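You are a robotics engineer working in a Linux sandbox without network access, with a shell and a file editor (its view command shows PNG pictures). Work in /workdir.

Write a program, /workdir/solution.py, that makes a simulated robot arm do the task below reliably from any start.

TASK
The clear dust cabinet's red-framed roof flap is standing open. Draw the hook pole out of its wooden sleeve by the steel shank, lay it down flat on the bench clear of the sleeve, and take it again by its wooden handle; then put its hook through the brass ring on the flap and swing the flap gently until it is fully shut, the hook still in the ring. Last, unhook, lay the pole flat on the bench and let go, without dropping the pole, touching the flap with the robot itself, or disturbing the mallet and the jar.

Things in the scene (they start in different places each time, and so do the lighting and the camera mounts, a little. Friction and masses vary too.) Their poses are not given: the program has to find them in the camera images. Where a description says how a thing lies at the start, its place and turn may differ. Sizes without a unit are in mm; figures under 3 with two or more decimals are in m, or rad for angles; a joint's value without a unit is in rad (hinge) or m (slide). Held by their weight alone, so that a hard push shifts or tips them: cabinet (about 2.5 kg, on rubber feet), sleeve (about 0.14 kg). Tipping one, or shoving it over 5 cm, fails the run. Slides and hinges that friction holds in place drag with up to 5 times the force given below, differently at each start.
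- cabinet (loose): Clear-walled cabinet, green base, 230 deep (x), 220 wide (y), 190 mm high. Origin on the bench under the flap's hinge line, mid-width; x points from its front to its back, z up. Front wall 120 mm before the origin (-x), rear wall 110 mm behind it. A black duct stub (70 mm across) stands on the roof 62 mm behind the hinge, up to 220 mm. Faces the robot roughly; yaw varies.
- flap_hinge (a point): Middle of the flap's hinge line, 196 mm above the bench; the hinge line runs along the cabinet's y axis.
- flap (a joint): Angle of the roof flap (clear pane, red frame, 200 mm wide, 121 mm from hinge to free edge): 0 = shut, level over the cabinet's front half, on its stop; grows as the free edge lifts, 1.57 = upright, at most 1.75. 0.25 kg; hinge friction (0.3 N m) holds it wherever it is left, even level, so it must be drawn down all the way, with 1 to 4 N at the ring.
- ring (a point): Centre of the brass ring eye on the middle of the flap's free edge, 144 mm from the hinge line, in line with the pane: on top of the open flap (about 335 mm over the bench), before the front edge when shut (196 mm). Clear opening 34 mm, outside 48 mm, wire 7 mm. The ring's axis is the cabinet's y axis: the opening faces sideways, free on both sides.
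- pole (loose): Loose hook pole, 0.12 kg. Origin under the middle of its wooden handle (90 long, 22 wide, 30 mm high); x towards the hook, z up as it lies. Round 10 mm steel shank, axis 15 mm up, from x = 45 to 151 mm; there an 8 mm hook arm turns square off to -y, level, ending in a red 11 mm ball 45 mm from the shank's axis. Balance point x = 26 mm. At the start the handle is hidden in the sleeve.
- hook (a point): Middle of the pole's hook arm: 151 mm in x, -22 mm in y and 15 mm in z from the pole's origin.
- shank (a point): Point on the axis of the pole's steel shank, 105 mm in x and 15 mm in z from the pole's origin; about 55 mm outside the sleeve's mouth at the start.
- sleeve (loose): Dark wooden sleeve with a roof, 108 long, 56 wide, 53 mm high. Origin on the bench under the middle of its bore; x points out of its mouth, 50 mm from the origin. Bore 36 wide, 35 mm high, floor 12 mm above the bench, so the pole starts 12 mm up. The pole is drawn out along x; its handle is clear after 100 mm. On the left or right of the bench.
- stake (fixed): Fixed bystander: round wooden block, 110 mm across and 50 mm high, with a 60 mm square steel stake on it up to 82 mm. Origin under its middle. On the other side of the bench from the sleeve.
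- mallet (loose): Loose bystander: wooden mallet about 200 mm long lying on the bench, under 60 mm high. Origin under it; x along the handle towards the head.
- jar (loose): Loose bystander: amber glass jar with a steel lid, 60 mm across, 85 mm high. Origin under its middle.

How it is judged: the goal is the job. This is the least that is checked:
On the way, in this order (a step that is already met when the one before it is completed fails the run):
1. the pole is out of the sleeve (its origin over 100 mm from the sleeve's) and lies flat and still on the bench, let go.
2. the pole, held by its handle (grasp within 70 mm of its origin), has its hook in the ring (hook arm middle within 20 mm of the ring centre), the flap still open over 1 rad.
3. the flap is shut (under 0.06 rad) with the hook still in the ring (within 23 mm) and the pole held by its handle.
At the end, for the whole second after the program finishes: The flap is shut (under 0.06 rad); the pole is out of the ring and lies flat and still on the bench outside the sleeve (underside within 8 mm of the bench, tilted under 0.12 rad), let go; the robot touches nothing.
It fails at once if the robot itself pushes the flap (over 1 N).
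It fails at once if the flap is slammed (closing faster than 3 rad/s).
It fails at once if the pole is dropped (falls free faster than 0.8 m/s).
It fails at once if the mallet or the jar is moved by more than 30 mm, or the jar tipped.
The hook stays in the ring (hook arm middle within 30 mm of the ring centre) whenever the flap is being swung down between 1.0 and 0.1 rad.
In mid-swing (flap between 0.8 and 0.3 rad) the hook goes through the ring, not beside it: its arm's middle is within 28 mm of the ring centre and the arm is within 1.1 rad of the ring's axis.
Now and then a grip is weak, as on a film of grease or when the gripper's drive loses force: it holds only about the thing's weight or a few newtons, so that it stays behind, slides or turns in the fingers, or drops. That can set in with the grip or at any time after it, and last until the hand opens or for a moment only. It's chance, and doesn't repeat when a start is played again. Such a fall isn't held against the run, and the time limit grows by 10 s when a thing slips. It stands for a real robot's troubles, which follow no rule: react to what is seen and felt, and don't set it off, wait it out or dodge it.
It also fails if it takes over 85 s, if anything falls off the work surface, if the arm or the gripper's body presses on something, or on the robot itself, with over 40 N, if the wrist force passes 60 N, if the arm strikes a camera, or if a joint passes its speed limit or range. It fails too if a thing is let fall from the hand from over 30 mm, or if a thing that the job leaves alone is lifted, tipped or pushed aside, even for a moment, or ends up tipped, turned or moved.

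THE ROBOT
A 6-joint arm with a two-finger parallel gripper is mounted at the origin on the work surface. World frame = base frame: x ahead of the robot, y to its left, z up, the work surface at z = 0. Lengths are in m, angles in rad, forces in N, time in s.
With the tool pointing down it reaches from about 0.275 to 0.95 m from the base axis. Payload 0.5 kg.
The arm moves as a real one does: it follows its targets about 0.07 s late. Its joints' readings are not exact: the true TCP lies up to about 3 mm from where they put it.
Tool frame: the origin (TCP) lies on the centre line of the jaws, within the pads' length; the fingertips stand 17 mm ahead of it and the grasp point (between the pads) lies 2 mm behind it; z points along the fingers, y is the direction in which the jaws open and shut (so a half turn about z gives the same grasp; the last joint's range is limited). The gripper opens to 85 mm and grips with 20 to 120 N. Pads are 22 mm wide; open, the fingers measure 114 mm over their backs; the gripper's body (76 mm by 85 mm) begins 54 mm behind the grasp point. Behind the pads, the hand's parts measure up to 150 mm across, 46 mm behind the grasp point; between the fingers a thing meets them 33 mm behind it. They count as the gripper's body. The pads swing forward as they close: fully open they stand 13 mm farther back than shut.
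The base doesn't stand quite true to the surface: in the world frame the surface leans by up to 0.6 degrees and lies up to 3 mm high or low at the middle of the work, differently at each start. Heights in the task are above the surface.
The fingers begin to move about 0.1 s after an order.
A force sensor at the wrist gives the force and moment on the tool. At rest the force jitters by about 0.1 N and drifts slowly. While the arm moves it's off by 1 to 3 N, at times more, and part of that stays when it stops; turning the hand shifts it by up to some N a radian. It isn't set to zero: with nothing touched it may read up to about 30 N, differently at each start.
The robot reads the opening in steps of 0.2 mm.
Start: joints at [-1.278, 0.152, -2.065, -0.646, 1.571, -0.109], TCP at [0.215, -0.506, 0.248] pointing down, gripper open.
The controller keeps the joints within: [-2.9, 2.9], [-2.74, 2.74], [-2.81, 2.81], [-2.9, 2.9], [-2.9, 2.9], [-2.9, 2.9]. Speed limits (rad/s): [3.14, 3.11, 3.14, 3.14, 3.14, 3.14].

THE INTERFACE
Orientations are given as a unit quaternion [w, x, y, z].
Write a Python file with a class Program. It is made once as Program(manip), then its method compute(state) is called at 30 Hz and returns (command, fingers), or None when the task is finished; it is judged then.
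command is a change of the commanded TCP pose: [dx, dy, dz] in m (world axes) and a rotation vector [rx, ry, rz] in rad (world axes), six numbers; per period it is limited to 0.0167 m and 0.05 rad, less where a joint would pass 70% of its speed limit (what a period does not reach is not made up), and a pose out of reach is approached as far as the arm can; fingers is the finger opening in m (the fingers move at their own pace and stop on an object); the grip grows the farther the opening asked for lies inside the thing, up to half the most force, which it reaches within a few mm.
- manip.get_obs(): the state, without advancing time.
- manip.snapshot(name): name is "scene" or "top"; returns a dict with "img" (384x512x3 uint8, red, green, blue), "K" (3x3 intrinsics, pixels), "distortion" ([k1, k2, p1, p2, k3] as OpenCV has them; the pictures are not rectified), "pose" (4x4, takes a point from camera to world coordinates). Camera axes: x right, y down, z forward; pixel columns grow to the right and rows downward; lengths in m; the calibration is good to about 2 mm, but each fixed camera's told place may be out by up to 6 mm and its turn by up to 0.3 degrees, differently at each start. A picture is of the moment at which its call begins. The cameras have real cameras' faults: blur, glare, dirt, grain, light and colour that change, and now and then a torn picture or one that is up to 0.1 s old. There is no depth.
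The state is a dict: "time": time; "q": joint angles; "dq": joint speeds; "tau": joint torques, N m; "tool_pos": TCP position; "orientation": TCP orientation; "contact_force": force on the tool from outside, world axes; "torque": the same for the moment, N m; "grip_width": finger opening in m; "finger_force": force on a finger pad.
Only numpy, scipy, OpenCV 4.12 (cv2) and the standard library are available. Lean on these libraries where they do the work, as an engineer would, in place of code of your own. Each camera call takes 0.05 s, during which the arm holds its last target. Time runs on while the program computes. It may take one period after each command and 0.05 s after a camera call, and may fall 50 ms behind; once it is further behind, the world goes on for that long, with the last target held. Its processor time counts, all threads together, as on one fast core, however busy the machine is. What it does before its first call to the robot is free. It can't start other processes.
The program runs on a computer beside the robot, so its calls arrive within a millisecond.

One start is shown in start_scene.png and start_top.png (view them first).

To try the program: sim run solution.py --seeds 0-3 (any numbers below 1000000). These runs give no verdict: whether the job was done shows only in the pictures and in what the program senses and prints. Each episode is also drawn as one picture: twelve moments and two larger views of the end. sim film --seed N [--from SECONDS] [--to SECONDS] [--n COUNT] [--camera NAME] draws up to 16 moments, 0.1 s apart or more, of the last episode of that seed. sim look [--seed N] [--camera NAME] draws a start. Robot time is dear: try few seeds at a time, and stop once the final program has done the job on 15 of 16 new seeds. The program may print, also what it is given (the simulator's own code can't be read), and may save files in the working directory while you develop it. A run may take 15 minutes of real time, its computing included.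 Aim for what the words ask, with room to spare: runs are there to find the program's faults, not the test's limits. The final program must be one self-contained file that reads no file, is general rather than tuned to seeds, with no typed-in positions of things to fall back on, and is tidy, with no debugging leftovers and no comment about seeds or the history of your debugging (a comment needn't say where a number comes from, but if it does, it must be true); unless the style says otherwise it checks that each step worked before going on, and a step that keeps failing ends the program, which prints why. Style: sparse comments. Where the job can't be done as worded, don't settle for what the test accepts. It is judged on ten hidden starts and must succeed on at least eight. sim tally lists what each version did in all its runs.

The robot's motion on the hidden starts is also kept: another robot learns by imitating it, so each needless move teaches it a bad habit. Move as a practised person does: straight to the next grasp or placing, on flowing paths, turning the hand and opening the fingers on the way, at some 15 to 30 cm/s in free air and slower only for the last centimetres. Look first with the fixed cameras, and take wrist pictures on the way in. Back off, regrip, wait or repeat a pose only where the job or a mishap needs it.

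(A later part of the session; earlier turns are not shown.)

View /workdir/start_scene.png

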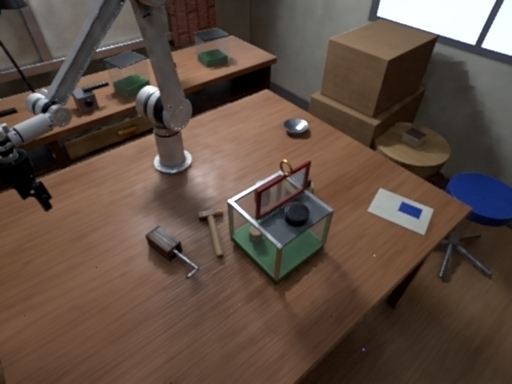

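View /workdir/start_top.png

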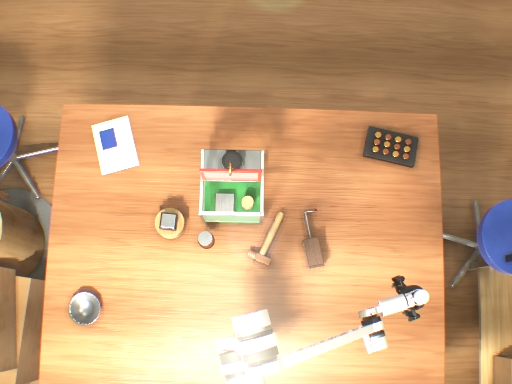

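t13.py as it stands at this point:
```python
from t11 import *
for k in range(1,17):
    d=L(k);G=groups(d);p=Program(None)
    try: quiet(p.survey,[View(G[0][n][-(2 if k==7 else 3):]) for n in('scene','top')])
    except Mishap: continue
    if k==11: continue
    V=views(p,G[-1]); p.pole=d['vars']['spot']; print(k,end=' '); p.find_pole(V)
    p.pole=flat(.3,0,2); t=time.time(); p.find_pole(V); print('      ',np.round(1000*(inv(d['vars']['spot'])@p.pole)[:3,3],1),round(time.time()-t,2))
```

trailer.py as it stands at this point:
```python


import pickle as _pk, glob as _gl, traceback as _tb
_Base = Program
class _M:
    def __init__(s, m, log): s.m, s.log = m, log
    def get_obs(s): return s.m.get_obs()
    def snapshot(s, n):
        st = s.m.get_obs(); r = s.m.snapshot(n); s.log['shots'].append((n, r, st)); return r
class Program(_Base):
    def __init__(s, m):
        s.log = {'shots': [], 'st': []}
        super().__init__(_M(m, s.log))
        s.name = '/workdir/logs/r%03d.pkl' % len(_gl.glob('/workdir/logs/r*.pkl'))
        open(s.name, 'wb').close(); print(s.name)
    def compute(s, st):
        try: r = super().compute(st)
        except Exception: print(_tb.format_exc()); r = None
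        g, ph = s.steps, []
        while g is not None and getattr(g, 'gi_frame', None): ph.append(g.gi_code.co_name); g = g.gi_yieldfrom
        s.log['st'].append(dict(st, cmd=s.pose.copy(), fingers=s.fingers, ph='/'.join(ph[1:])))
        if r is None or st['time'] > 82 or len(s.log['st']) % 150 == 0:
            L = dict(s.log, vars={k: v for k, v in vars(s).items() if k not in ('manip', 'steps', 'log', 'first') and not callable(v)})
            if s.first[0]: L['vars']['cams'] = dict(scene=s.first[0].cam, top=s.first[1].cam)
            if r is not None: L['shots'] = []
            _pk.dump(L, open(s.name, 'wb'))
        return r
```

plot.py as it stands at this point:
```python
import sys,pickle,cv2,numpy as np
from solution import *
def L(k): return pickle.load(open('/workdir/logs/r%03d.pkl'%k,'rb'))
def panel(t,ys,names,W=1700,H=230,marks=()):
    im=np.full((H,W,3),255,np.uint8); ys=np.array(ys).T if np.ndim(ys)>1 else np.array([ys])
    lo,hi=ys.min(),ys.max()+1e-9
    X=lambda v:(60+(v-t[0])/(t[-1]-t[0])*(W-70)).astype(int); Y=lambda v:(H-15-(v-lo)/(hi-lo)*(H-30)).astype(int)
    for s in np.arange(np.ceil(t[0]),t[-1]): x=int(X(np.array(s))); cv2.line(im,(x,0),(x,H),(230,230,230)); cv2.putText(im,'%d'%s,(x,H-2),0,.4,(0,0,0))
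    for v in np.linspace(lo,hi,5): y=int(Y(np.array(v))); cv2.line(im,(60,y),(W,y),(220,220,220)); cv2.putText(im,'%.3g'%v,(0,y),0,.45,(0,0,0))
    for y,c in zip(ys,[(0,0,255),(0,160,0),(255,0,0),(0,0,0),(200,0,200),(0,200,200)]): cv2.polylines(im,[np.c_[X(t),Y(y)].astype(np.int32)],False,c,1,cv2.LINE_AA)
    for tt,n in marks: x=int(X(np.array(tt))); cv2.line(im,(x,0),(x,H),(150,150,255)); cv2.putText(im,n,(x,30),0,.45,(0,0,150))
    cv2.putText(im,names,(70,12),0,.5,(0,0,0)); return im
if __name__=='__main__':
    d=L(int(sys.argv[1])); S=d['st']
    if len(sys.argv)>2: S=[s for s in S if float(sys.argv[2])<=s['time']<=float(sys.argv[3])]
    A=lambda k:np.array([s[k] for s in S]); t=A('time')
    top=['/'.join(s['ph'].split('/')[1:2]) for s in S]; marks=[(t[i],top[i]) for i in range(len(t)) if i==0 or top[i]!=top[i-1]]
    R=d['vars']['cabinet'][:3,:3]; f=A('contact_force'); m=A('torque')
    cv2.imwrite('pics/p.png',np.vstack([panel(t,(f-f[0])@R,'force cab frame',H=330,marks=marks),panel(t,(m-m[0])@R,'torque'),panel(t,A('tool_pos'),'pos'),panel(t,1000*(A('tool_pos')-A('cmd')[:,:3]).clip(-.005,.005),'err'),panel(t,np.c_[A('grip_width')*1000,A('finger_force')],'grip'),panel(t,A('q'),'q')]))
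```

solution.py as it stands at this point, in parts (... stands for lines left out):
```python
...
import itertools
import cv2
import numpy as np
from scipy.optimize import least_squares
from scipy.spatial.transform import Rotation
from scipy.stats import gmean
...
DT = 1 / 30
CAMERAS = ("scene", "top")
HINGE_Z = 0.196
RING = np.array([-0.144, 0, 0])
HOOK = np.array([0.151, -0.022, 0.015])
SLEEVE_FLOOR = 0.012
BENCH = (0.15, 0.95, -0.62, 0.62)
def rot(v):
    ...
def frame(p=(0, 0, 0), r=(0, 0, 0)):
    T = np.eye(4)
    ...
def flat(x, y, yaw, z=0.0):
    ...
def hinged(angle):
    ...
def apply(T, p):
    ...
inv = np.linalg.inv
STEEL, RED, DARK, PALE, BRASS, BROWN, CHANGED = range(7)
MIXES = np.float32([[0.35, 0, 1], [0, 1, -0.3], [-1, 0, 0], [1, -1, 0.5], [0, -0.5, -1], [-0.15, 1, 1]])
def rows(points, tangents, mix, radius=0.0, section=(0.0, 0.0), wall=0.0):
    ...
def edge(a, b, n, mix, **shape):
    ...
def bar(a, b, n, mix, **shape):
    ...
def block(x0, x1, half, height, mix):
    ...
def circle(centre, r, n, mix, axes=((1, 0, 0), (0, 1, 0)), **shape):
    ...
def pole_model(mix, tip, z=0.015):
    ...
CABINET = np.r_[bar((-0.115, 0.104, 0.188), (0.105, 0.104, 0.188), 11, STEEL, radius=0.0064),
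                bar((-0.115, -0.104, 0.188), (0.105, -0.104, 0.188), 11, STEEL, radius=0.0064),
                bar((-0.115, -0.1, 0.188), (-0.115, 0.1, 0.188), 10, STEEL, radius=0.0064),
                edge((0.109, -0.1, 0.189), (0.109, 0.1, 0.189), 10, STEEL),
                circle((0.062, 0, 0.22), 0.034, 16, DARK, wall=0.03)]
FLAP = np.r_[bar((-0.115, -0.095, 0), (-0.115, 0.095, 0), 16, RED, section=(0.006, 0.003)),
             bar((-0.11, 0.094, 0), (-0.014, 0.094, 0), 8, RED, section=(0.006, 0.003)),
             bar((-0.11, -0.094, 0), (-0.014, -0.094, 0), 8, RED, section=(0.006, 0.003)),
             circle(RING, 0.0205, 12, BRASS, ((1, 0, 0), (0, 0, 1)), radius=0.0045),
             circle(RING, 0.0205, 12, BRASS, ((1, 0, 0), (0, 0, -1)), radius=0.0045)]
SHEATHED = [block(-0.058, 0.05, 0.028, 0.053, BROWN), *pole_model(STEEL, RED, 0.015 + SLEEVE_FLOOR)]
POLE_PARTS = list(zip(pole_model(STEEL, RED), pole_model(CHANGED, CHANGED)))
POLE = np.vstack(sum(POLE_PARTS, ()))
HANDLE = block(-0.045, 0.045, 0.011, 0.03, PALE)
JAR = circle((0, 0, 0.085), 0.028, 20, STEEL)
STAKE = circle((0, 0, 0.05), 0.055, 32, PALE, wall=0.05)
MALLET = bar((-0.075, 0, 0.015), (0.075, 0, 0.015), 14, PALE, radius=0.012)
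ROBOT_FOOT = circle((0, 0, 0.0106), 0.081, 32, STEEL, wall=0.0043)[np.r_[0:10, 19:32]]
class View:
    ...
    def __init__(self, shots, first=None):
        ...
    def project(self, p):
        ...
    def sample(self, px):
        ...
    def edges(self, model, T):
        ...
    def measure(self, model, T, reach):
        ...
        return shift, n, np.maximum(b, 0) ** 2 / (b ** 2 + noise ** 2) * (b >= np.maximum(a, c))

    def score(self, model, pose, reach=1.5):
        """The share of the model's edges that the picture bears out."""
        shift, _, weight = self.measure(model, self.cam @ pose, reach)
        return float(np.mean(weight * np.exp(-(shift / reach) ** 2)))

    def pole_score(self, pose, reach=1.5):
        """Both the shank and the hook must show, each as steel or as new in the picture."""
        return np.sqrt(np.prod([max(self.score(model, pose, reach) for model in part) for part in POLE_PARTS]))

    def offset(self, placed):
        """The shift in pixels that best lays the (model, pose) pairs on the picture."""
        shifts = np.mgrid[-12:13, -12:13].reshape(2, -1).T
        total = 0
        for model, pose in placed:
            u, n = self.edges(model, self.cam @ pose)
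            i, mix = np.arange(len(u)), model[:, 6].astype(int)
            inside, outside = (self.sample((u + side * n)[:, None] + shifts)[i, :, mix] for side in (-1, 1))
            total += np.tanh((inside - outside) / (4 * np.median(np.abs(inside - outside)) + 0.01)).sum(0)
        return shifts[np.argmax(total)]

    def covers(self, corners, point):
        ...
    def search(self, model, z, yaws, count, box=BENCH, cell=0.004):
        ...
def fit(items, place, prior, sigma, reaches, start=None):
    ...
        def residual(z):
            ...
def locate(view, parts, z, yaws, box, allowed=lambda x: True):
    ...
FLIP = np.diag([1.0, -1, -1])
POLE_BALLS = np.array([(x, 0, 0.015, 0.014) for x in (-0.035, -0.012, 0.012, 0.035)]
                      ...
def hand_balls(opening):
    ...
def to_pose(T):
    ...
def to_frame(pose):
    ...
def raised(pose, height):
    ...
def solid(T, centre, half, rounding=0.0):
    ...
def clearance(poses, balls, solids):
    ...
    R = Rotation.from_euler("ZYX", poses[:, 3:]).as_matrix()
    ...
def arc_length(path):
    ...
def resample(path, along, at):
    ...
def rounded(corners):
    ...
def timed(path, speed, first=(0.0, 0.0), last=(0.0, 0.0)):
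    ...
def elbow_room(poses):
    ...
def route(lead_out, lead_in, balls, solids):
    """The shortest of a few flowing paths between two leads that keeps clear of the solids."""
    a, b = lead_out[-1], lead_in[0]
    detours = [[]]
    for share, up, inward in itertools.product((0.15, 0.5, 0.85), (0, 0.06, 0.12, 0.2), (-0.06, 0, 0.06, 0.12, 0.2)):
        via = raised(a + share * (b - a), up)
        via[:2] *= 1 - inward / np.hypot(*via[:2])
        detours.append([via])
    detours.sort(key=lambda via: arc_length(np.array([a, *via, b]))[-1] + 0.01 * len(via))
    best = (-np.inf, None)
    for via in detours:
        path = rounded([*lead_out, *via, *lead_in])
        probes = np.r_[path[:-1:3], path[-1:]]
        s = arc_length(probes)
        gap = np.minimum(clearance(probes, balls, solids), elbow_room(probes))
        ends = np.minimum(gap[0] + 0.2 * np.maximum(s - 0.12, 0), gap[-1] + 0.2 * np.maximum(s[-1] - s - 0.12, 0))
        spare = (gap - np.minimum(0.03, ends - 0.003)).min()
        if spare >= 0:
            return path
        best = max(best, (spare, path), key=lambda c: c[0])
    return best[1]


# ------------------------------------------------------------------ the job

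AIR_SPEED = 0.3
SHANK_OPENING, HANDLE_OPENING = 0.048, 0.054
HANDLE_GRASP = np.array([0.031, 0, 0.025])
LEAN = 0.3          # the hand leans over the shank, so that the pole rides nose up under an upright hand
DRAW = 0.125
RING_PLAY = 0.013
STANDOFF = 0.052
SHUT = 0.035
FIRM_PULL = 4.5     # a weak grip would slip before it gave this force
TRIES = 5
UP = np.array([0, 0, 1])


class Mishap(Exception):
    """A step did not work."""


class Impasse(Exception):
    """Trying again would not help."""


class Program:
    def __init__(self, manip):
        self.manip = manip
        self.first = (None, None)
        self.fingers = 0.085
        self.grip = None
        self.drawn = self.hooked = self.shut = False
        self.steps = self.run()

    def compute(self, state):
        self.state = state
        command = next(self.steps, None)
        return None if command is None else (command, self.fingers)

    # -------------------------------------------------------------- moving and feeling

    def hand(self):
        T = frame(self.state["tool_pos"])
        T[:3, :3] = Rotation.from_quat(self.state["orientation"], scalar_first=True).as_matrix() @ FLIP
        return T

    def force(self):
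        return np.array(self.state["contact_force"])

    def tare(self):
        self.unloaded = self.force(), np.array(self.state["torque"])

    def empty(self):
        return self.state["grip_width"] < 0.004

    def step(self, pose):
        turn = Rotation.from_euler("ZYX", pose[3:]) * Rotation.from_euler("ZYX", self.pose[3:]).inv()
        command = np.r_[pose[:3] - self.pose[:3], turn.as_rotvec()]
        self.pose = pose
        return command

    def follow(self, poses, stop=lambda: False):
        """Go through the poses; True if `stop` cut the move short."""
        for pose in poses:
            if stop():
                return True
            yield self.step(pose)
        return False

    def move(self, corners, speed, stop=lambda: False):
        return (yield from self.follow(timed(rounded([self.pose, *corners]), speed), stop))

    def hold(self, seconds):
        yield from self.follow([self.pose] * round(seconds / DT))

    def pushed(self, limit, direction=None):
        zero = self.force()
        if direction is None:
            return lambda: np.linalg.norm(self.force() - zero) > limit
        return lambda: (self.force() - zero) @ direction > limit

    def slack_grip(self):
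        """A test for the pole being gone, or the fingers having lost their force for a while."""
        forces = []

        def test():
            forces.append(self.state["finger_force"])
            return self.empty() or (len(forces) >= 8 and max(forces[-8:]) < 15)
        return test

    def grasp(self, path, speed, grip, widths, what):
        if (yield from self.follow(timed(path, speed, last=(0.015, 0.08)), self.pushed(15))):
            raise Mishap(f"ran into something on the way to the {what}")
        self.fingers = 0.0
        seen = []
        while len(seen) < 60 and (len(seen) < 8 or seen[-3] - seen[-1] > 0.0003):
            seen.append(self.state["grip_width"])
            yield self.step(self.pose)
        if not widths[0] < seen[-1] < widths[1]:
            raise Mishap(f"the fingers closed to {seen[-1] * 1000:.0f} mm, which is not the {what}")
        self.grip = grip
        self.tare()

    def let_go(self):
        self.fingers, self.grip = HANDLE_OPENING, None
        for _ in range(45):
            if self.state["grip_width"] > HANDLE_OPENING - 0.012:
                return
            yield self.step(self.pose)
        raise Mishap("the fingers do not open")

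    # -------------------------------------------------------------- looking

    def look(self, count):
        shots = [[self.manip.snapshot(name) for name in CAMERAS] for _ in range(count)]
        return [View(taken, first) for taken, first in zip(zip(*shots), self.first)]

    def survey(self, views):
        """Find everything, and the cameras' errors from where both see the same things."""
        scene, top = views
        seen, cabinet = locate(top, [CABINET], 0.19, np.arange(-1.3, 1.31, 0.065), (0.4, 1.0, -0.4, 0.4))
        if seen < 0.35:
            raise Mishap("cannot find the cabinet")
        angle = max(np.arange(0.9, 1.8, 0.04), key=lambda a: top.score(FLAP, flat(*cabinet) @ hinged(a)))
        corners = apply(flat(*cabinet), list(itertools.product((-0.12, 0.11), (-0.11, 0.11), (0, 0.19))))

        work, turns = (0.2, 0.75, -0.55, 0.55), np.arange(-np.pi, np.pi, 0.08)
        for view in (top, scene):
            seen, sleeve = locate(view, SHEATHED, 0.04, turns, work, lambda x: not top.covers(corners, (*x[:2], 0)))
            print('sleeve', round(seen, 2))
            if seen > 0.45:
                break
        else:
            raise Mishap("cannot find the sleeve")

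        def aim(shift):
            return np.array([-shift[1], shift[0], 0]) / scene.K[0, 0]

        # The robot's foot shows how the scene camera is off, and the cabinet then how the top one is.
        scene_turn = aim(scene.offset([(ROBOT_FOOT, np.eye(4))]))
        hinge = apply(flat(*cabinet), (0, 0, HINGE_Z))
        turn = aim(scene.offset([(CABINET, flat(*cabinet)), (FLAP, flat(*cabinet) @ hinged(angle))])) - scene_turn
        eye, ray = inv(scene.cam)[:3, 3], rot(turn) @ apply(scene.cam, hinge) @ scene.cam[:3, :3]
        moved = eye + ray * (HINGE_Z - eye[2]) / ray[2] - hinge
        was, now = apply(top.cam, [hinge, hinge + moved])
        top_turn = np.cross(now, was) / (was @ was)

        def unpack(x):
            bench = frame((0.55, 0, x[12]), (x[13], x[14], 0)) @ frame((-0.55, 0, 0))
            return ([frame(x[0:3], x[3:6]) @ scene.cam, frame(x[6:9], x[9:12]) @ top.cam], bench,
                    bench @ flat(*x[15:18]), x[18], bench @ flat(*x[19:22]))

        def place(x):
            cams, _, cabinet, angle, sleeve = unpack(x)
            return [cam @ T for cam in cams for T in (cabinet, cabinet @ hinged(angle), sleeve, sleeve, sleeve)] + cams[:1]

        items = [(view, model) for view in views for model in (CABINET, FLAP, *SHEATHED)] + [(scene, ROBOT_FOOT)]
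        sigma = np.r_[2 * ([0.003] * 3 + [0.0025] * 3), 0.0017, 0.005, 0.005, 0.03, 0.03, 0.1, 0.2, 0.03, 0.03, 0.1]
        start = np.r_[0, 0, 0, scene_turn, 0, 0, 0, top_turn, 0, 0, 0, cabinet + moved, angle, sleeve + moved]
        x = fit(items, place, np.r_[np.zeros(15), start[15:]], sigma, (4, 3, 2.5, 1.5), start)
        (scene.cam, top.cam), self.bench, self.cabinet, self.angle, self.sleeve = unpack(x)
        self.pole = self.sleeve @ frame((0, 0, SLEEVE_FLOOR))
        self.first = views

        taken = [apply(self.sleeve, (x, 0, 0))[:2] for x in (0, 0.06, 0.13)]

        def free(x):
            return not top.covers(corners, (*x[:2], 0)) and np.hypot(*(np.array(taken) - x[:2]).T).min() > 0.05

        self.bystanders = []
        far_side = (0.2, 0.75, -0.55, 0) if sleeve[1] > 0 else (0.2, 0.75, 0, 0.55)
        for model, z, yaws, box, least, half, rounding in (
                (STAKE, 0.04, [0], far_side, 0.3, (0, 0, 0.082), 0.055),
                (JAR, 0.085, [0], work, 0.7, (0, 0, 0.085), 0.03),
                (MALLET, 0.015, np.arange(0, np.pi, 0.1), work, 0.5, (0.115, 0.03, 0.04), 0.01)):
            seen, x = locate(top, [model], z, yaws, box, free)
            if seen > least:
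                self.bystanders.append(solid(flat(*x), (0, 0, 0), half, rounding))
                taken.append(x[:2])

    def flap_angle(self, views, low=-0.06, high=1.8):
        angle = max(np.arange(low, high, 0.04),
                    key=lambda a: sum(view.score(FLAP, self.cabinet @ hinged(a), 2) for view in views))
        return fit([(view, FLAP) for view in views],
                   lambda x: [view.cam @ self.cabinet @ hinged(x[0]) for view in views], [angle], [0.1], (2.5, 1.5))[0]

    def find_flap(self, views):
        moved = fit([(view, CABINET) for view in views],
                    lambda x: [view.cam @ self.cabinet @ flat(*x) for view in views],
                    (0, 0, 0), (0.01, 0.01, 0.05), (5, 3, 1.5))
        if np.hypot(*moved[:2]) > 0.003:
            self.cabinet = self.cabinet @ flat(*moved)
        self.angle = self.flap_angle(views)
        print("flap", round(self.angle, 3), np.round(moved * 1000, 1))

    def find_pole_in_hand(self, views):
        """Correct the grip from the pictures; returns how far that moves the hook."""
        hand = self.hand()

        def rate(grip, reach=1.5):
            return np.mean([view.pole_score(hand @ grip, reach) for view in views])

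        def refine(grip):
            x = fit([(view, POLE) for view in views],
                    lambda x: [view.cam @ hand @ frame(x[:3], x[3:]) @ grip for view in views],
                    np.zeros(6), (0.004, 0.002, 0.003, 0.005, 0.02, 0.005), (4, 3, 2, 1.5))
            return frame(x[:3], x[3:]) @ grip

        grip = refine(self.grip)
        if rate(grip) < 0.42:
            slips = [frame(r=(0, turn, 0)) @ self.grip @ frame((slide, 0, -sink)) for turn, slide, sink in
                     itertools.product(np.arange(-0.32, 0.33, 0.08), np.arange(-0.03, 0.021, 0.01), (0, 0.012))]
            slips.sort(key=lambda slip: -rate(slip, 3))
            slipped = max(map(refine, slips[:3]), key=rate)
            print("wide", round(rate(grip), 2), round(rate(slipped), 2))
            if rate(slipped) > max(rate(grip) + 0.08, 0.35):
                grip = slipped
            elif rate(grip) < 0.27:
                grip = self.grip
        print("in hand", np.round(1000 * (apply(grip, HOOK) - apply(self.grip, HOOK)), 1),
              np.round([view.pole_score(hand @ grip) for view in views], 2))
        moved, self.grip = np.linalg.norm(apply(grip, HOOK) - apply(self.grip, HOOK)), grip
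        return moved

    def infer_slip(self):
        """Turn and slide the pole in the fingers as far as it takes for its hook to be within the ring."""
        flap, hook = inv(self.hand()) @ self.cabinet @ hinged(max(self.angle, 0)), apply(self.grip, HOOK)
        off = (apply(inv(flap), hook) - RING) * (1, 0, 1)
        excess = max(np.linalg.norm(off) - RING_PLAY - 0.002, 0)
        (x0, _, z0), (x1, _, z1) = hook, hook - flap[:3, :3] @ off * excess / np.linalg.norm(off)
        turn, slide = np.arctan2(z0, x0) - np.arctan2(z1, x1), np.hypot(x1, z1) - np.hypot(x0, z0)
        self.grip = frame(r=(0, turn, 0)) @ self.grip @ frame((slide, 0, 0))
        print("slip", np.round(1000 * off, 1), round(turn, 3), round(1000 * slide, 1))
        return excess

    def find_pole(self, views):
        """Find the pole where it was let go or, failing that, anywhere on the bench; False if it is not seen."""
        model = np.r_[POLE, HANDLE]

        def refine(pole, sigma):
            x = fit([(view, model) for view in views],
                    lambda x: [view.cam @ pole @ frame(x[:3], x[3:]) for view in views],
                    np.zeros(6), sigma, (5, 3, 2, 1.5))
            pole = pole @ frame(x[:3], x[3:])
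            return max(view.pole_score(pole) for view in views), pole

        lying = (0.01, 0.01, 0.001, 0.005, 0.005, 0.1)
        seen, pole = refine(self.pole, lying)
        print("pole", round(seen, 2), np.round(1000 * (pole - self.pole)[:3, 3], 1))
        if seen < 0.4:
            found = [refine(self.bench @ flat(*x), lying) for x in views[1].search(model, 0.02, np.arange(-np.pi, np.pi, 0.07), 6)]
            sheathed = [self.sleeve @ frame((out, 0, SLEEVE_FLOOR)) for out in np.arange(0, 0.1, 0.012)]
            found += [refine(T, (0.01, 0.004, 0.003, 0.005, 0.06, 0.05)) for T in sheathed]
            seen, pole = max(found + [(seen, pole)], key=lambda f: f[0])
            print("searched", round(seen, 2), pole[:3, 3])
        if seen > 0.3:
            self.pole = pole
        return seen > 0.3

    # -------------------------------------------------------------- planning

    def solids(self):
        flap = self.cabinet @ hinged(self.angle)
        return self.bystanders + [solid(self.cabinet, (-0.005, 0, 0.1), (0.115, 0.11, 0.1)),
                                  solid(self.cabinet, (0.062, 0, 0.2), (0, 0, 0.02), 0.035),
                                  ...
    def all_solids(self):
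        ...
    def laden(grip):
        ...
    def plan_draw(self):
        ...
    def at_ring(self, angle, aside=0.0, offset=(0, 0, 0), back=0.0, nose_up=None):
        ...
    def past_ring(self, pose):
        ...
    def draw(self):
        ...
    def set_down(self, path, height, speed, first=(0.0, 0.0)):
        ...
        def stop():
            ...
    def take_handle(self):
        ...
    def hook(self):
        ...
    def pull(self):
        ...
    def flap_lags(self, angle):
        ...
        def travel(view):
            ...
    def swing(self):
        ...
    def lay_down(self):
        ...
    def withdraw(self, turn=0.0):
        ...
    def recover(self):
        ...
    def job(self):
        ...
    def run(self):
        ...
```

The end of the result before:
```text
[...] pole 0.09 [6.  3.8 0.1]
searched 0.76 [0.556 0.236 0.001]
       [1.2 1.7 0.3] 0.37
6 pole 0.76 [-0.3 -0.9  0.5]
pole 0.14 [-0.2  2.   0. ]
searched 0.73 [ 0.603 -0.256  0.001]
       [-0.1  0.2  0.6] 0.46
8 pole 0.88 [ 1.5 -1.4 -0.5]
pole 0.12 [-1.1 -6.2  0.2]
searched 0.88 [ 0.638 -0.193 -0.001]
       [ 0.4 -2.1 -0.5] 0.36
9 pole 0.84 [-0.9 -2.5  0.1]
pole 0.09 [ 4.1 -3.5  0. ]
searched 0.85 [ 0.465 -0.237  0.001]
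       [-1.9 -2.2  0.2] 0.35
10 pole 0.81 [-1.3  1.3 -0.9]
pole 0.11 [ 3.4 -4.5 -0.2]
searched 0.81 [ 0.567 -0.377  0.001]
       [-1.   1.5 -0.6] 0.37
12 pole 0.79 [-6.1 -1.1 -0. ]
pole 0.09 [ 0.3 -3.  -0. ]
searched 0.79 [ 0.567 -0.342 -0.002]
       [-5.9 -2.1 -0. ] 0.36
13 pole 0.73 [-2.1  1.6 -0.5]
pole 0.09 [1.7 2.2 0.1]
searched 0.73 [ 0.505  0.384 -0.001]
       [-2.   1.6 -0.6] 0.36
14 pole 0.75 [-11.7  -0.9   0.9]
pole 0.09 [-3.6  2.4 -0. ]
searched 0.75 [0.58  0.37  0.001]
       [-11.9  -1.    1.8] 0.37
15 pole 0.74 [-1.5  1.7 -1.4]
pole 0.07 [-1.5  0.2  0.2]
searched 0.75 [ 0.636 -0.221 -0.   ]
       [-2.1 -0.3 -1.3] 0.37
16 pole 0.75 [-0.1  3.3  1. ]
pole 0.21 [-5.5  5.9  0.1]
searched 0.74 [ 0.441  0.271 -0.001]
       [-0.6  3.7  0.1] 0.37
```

```bash
cd /workdir; python3 - <<'E'
s=open('solution.py').read()
def rep(a,b):
    global s
    assert s.count(a)==1,(a,s.count(a)); s=s.replace(a,b)
def between(a,b,new):
    global s
    i=s.index(a); j=s.index(b,i); s=s[:i]+new+s[j:]
between("POLE_PARTS = ","JAR = ",'''POLE = pole_model(STEEL, RED)
HELD_POLE = list(zip(POLE, pole_model(CHANGED, CHANGED)))
''')
between("    def pole_score","    def offset","")
rep('''            return np.mean([view.pole_score(hand @ grip, reach) for view in views])
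''','''            """Both the shank and the hook must show, each as steel or as new in the picture."""
            return np.mean([np.sqrt(np.prod([max(view.score(model, hand @ grip, reach) for model in part)
                                             for part in HELD_POLE])) for view in views])
''')
rep("x = fit([(view, POLE) for view in views],\n                    lambda x: [view.cam @ hand","x = fit([(view, np.vstack(sum(HELD_POLE, ()))) for view in views],\n                    lambda x: [view.cam @ hand")
rep("np.round([view.pole_score(hand @ grip) for view in views], 2))","round(rate(grip), 2))")
between("        model = np.r_[POLE, HANDLE]","    # -------------------------------------------------------------- planning",'''        def refine(pole, tilt=0.003):
            x = fit([(view, np.vstack(POLE)) for view in views],
                    lambda x: [view.cam @ pole @ frame(x[:3], x[3:]) for view in views],
                    np.zeros(6), (0.01, 0.006, 0.001, 0.003, tilt, 0.05), (5, 3, 2, 1.5))
            pole = pole @ frame(x[:3], x[3:])
            return max(gmean([view.score(part, pole) + 1e-6 for part in POLE]) for view in views), pole

        found = [refine(self.pole)]
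        print("pole", round(found[0][0], 2), np.round(1000 * (found[0][1] - self.pole)[:3, 3], 1))
        if found[0][0] < 0.45:
            guesses = views[1].search(np.vstack(POLE), 0.015, np.arange(-np.pi, np.pi, 0.07), 6)
            found += [refine(self.bench @ flat(*guess)) for guess in guesses]
            found += [refine(self.sleeve @ frame((out, 0, SLEEVE_FLOOR)), 0.06) for out in np.arange(0, 0.1, 0.012)]
        seen, pole = max(found, key=lambda f: f[0])
        print("found", round(seen, 2), np.round(pole[:3, 3], 3))
        if seen > 0.35:
            self.pole = pole
        return seen > 0.35

''')
rep('''anywhere on the bench; False if it is not seen."""
''','''anywhere on the bench; False if it is not seen."""
''')
open('solution.py','w').write(s)
s=open('trailer.py').read()
rep("        try: r = super().compute(st)\n","""        real = st['finger_force']
        if s.weak and s.mode[3]: st = dict(st, finger_force=60.0)
        try: r = super().compute(st)
""")
rep("        s.log['st'].append(dict(st,","""        if r is not None and s.mode:
            phase, delay, force, mask, span = s.mode
            if phase in ph and s.t0 is None and s.fingers == 0: s.t0 = st['time']
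            on = s.t0 is not None and not s.over and st['time'] >= s.t0 + delay
            if on and (s.fingers > 0 or st['time'] > s.t0 + delay + span): s.over, on = True, False
            if on and not s.weak: s.gap = 0.0215 if st['grip_width'] > 0.015 else 0.0085; print('TEST loosen at', st['time'])
            s.weak = on
            if on:
                if real < 25: s.gap += 4e-6 * np.clip(real - force, -5, 10)
                r = (r[0], s.gap if real > 0.05 or force == 0 and span < 1 else 0.0)
                if force == 0: r = (r[0], 0.024)
        s.log['st'].append(dict(st, real=real,""")
rep("        s.log = {","        s.mode, s.t0, s.over, s.weak = MODE, None, False, False\n        s.log = {")
open('trailer.py','w').write(s)
E
cat > go.sh <<'E'
#!/bin/bash
cd /workdir; mkdir -p logs; (cat solution.py; echo "MODE = ${2:-None}"; cat trailer.py) > dbg.py; sim run dbg.py --seeds $1 | grep -v -e drawn -e printed: | sed 's/peaks (.*limit)://'
E
sed -i 's/POLE\[:40:3\]/np.vstack(POLE)[::3]/' shots.py; sed -i 's/POLE\[:40\]/np.vstack(POLE)/' t12.py; sed -i "s/A('finger_force')/A('real' if 'real' in S[0] else 'finger_force')/" plot.py
python3 t13.py | paste - - - - - | cut -c1-220; ./go.sh 102,103; ./go.sh 104 "('pull',1.2,3,1,99)"
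```

```text
1 pole 0.77 [ 4.1 -1.7 -0.4]	found 0.77 [ 0.518  0.223 -0.001]	pole 0.05 [ 0.9 -0.5 -0. ]	found 0.77 [ 0.518  0.224 -0.001]	       [ 3.9 -1.8 -0.3] 0.23
2 pole 0.08 [ 1.9 -0.5 -0.1]	found 0.52 [0.575 0.042 0.   ]	pole 0.25 [ 2.6 -4.3 -0.1]	found 0.52 [0.575 0.042 0.   ]	       [  93.2 -170.2   -0.2] 0.22
3 pole 0.59 [ 2.  -0.3 -0.2]	found 0.59 [ 0.583  0.379 -0.002]	pole 0.05 [-1.2 -2.9  0. ]	found 0.6 [ 0.583  0.378 -0.002]	       [ 1.8 -1.3 -0. ] 0.21
4 pole 0.75 [ 0.2 -0.8  1.7]	found 0.75 [0.586 0.227 0.001]	pole 0.09 [ 4.7 -9.7 -0. ]	found 0.75 [0.586 0.228 0.002]	       [ 0.1 -0.6  1.8] 0.21
5 pole 0.74 [ 2.4  1.8 -0.2]	found 0.74 [0.556 0.236 0.001]	pole 0.08 [-2.6  1.9  0. ]	found 0.73 [0.556 0.236 0.001]	       [ 1.4  2.  -0.2] 0.21
6 pole 0.74 [-0.2 -1.2  0.4]	found 0.74 [ 0.603 -0.258  0.   ]	pole 0.1 [-1.1  1.5  0. ]	found 0.73 [ 0.603 -0.259  0.   ]	       [-0.4 -1.9  0.4] 0.21
8 pole 0.88 [ 0.9 -0.7 -0.3]	found 0.88 [ 0.637 -0.192 -0.001]	pole 0.09 [-1.4 -1.3  0.1]	found 0.88 [ 0.637 -0.193 -0.001]	       [ 0.3 -1.5 -0.2] 0.22
9 pole 0.85 [-0.7 -2.3  0.3]	found 0.85 [ 0.465 -0.236  0.001]	pole 0.08 [ 1.5 -1.3 -0. ]	found 0.85 [ 0.465 -0.237  0.001]	       [-1.7 -2.   0.5] 0.22
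10 pole 0.8 [-1.4  1.2 -0.1]	found 0.8 [ 0.567 -0.377  0.001]	pole 0.09 [ 1.7 -3.4 -0.1]	found 0.78 [ 0.567 -0.378  0.002]	       [-1.1  0.9  0.2] 0.23
12 pole 0.79 [-5.6 -0.3 -0. ]	found 0.79 [ 0.568 -0.341 -0.002]	pole 0.11 [-1.5  4.6  0. ]	found 0.79 [ 0.568 -0.34  -0.002]	       [-5.4 -0.9 -0. ] 0.23
13 pole 0.71 [-2.2  1.7  0. ]	found 0.71 [ 0.505  0.385 -0.001]	pole 0.09 [ 0.3  3.  -0. ]	found 0.72 [ 0.505  0.384 -0.001]	       [-2.2  1.3 -0.2] 0.23
14 pole 0.76 [-11.4  -0.8   0.8]	found 0.76 [ 0.581  0.371 -0.   ]	pole 0.11 [ 1.1 -4.8 -0.1]	found 0.77 [0.58  0.37  0.001]	       [-11.8  -1.7   1.9] 0.23
15 pole 0.76 [-1.9 -0.2 -1. ]	found 0.76 [ 0.636 -0.221 -0.   ]	pole 0.07 [0.8 1.  0. ]	found 0.77 [ 0.635 -0.223 -0.   ]	       [-2.2 -2.1 -0.8] 0.23
16 pole 0.76 [0.  2.5 0.1]	found 0.76 [ 0.441  0.27  -0.   ]	pole 0.15 [-1.8 10.1  0.1]	found 0.76 [ 0.441  0.27  -0.001]	       [-0.5  2.4 -0.7] 0.23
seed 102: ran (22.11 s, 0.57 s of it while the program computed)
   {'wrist_N': 9.9, 'joint_speed': 0.32}
    /workdir/logs/r018.pkl
    sleeve 0.81
    draw 0.023 -0.3 -0.9
    down True -0.5
    in hand [ 0.7 -1.  -0. ] 0.53
    no stop felt 5.6 0.8
    flap 0.009 [0.2 0.3 2. ]
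    slip [ -6.4  -0.  -23. ] -0.062 4.5
    down True 1.0
    flap -0.005 [0.3 0.1 2.3]
    pole 0.75 [-3.2 -0.3 -1.2]
    found 0.75 [ 0.545 -0.231 -0.003]
    done: the flap is shut and the pole lies on the bench
seed 103: ran (21.49 s, 0.33 s of it while the program computed)
   {'wrist_N': 10.05, 'joint_speed': 0.3}
    /workdir/logs/r017.pkl
    sleeve 0.77
    draw 0.109 0 0.0
    down True -0.4
    in hand [ 0.  -0.7  0.4] 0.51
    lag scene 0.065 0.047
    lag top 0.207 0.039
    flap 1.028 [-0.3 -0.1  2.3]
    slip [ -2.   -0.  -10.9] 0.0 0.0
    lag top 0.029 0.048
    lag top 0.025 0.054
    stop felt -0.051 2.1 0.6
    flap 0.011 [-0.1 -0.1  2.1]
    slip [ -0.1  -0.  -15.1] -0.001 0.0
    down True -0.8
    flap 0.007 [-0.  -0.1  2.3]
    pole 0.83 [-0.9 -0.9 -0.4]
    found 0.83 [ 0.57  -0.362 -0.002]
    done: the flap is shut and the pole lies on the bench
2 run
seed 104: ran (29.05 s, 0.58 s of it while the program computed)
   {'wrist_N': 10.66, 'joint_speed': 0.49}
    /workdir/logs/r019.pkl
    sleeve 0.7
    draw 0.171 0 -0.0
    down True -0.4
    9.0 s: the grip failed, or the pole struck something, on the way to the ring
    pole 0.73 [-1.6 -1.6 -0. ]
    found 0.73 [ 0.506  0.382 -0.001]
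    flap 1.411 [-0.3 -0.1  2.8]
    in hand [-0.3 -2.5  1.3] 0.51
    TEST loosen at 17.2583
    pull dropped 0.13624988557446782
    flap 0.402 [0.2 0.3 0.7]
    slip [  5.5  -0.  -41.4] -0.173 15.1
    18.2 s: the flap does not follow the hook
    down True 173.0
    19.2 s: the pole fell, or struck something, on the way to the bench
    pole 0.08 [ 7.  -0.1 -0.1]
    found 0.47 [ 0.448 -0.034 -0.   ]
    flap 0.397 [0.6 0.3 0.4]
    24.4 s: the fingers closed to 29 mm, which is not the handle
    pole 0.5 [-1.1 -2.6 -0. ]
    found 0.5 [ 0.447 -0.036 -0.   ]
    flap 0.706 [-1.9 -5.4 52.4]
    27.8 s: the fingers closed to 29 mm, which is not the handle
    giving up: the steps keep failing
1 run
```

```bash
cd /workdir; python3 plot.py 19 15.5 20; sim film --seed 104 --from 17.2 --to 27.5 --n 16; sim tally | tail -4
```

View /workdir/pics/p.png

```text
picture: /workdir/pics/part_0_104.png
version 6, dbg.py: 8 runs, on seeds 100-107; peak wrist force 22 N, highest fall 2 mm, largest shift of a thing to be left alone 0 mm
version 7, dbg.py: 2 runs, on seeds 102-103; peak wrist force 10 N, highest fall 0 mm, largest shift of a thing to be left alone 0 mm
version 8, dbg.py: 1 runs, on seeds 104; peak wrist force 11 N, highest fall 29 mm, largest shift of a thing to be left alone 0 mm
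The program as it stands hasn't run.
```

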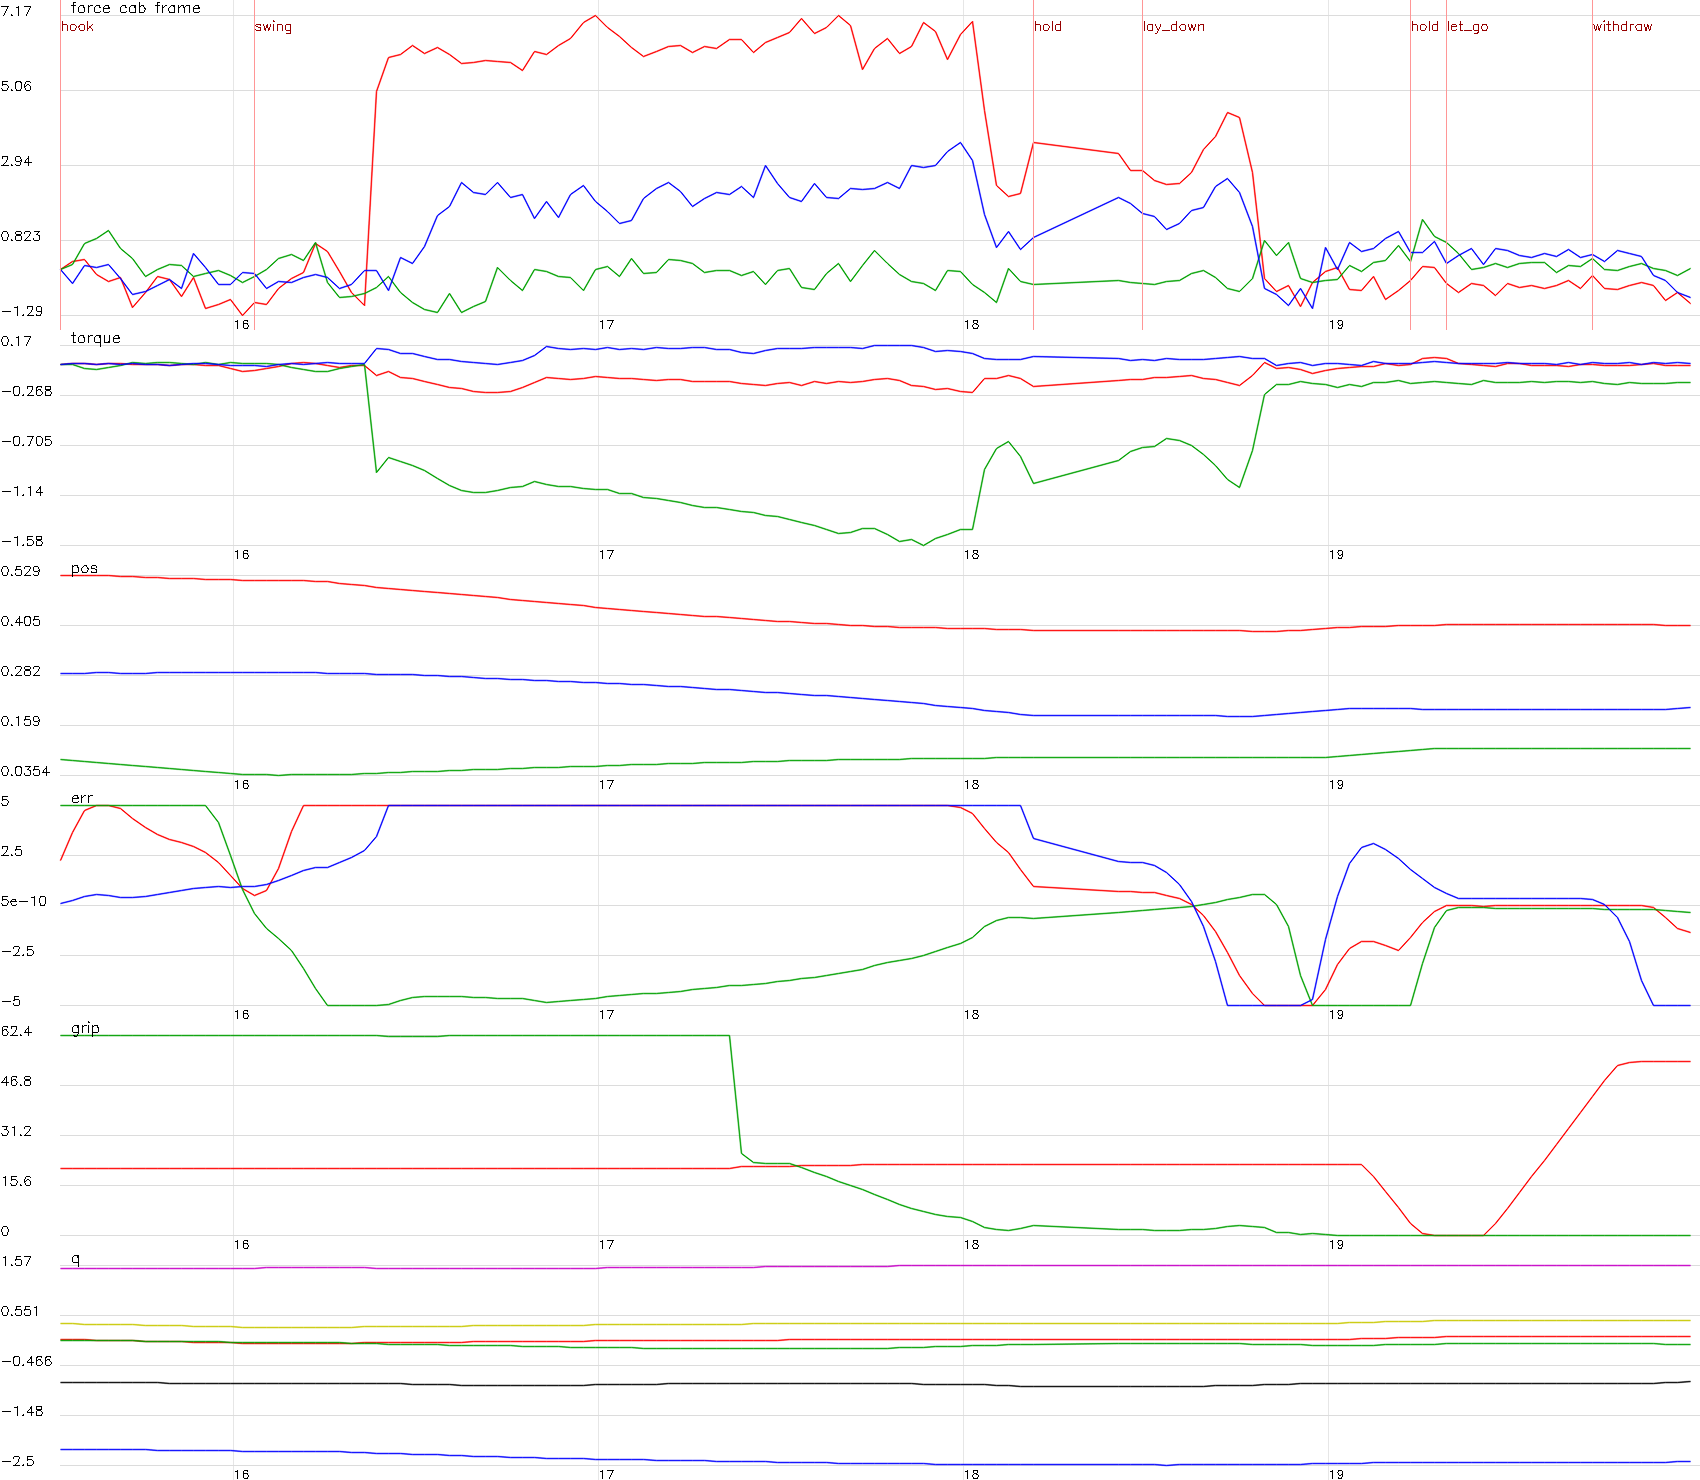

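View /workdir/pics/part_0_104.png

```bash
cd /workdir; python3 - <<'E'
from plot import *
for k,a,b in ((19,8.3,9.1),(15,7.7,8.2)):
  for s in L(k)['st']:
    if a<s['time']<b: print('%.2f z %.3f w %.1f f %.1f'%(s['time'],s['tool_pos'][2],s['grip_width']*1000,s['finger_force']),s['ph'])
E
```

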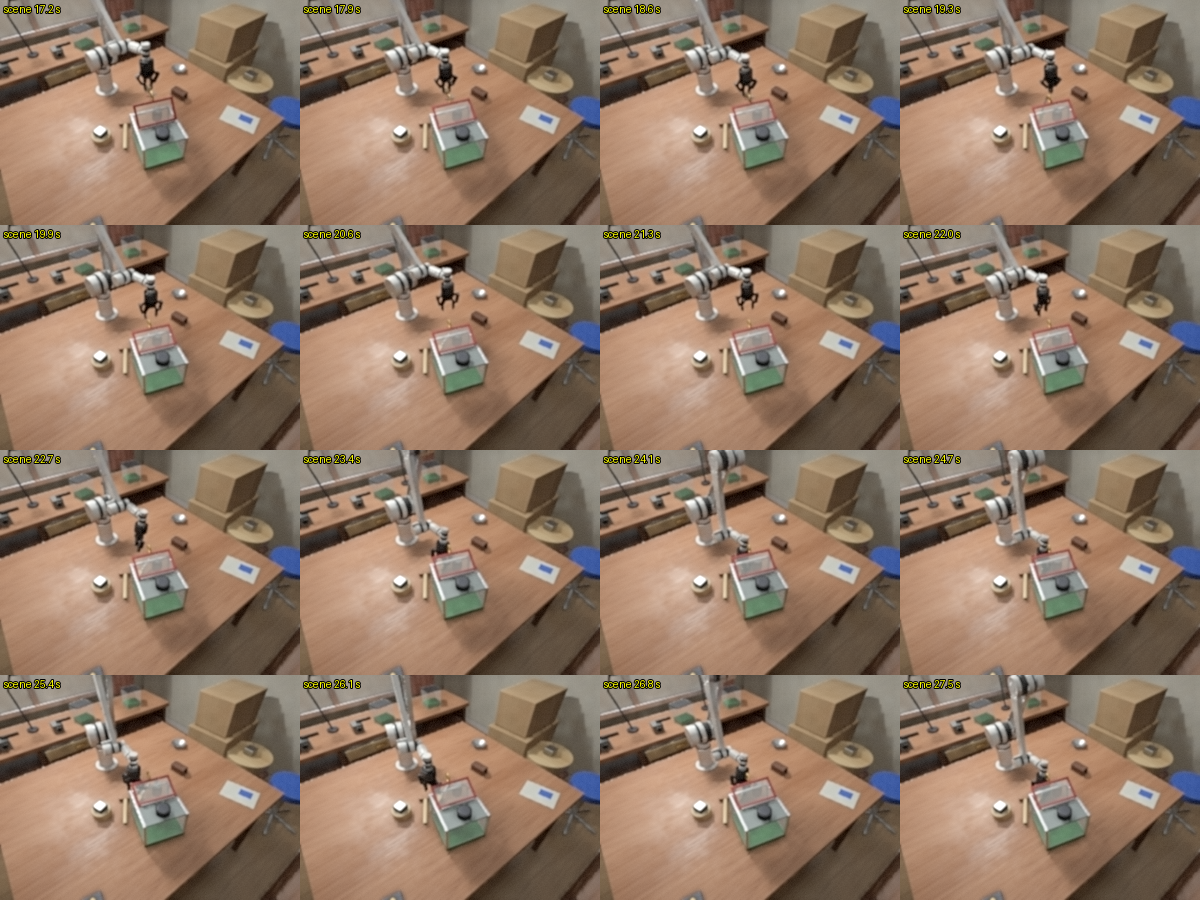

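```text
8.32 z 0.025 w 45.6 f 0.0 job/take_handle/grasp
8.36 z 0.025 w 40.8 f 0.0 job/take_handle/grasp
8.39 z 0.025 w 35.7 f 0.0 job/take_handle/grasp
8.43 z 0.025 w 30.7 f 0.0 job/take_handle/grasp
8.46 z 0.025 w 25.8 f 0.0 job/take_handle/grasp
8.49 z 0.025 w 21.1 f 43.9 job/take_handle/grasp
8.53 z 0.025 w 20.8 f 62.6 job/take_handle/grasp
8.56 z 0.025 w 20.8 f 62.5 job/take_handle/grasp
8.59 z 0.025 w 20.8 f 62.6 job/take_handle/grasp
8.62 z 0.025 w 20.8 f 62.6 job/hook/follow
8.66 z 0.025 w 20.8 f 62.6 job/hook/follow
8.69 z 0.025 w 20.8 f 62.7 job/hook/follow
8.72 z 0.025 w 20.8 f 62.7 job/hook/follow
8.76 z 0.025 w 21.5 f 27.9 job/hook/follow
8.79 z 0.025 w 21.9 f 11.1 job/hook/follow
8.82 z 0.025 w 21.9 f 4.6 job/hook/follow
8.86 z 0.027 w 21.9 f 3.3 job/hook/follow
8.89 z 0.030 w 21.9 f 2.8 job/hook/follow
8.93 z 0.035 w 21.9 f 2.4 job/hook/follow
8.96 z 0.043 w 21.9 f 1.6 job/hook/follow
8.99 z 0.051 w 21.3 f 0.0 job/hook/follow
9.03 z 0.061 w 16.1 f 0.0 recover/hold/follow
9.06 z 0.071 w 10.7 f 0.0 recover/hold/follow
9.09 z 0.080 w 5.2 f 0.0 recover/hold/follow
7.71 z 0.027 w 20.6 f 61.3 job/hook/follow
7.74 z 0.027 w 20.6 f 61.3 job/hook/follow
7.78 z 0.027 w 20.6 f 61.5 job/hook/follow
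7.81 z 0.027 w 20.6 f 61.5 job/hook/follow
7.84 z 0.027 w 21.5 f 24.3 job/hook/follow
7.88 z 0.027 w 21.9 f 9.2 job/hook/follow
7.91 z 0.029 w 21.9 f 6.0 job/hook/follow
7.94 z 0.032 w 21.9 f 5.1 job/hook/follow
7.97 z 0.037 w 21.9 f 4.0 job/hook/follow
8.01 z 0.044 w 21.9 f 1.6 job/hook/follow
8.04 z 0.053 w 18.5 f 0.0 job/hook/follow
8.07 z 0.063 w 13.1 f 0.0 job/hook/follow
8.11 z 0.073 w 7.7 f 0.0 recover/resync/hold/follow
8.14 z 0.084 w 2.4 f 0.0 recover/resync/hold/follow
8.18 z 0.094 w 0.2 f 0.0 recover/resync/hold/follow
```

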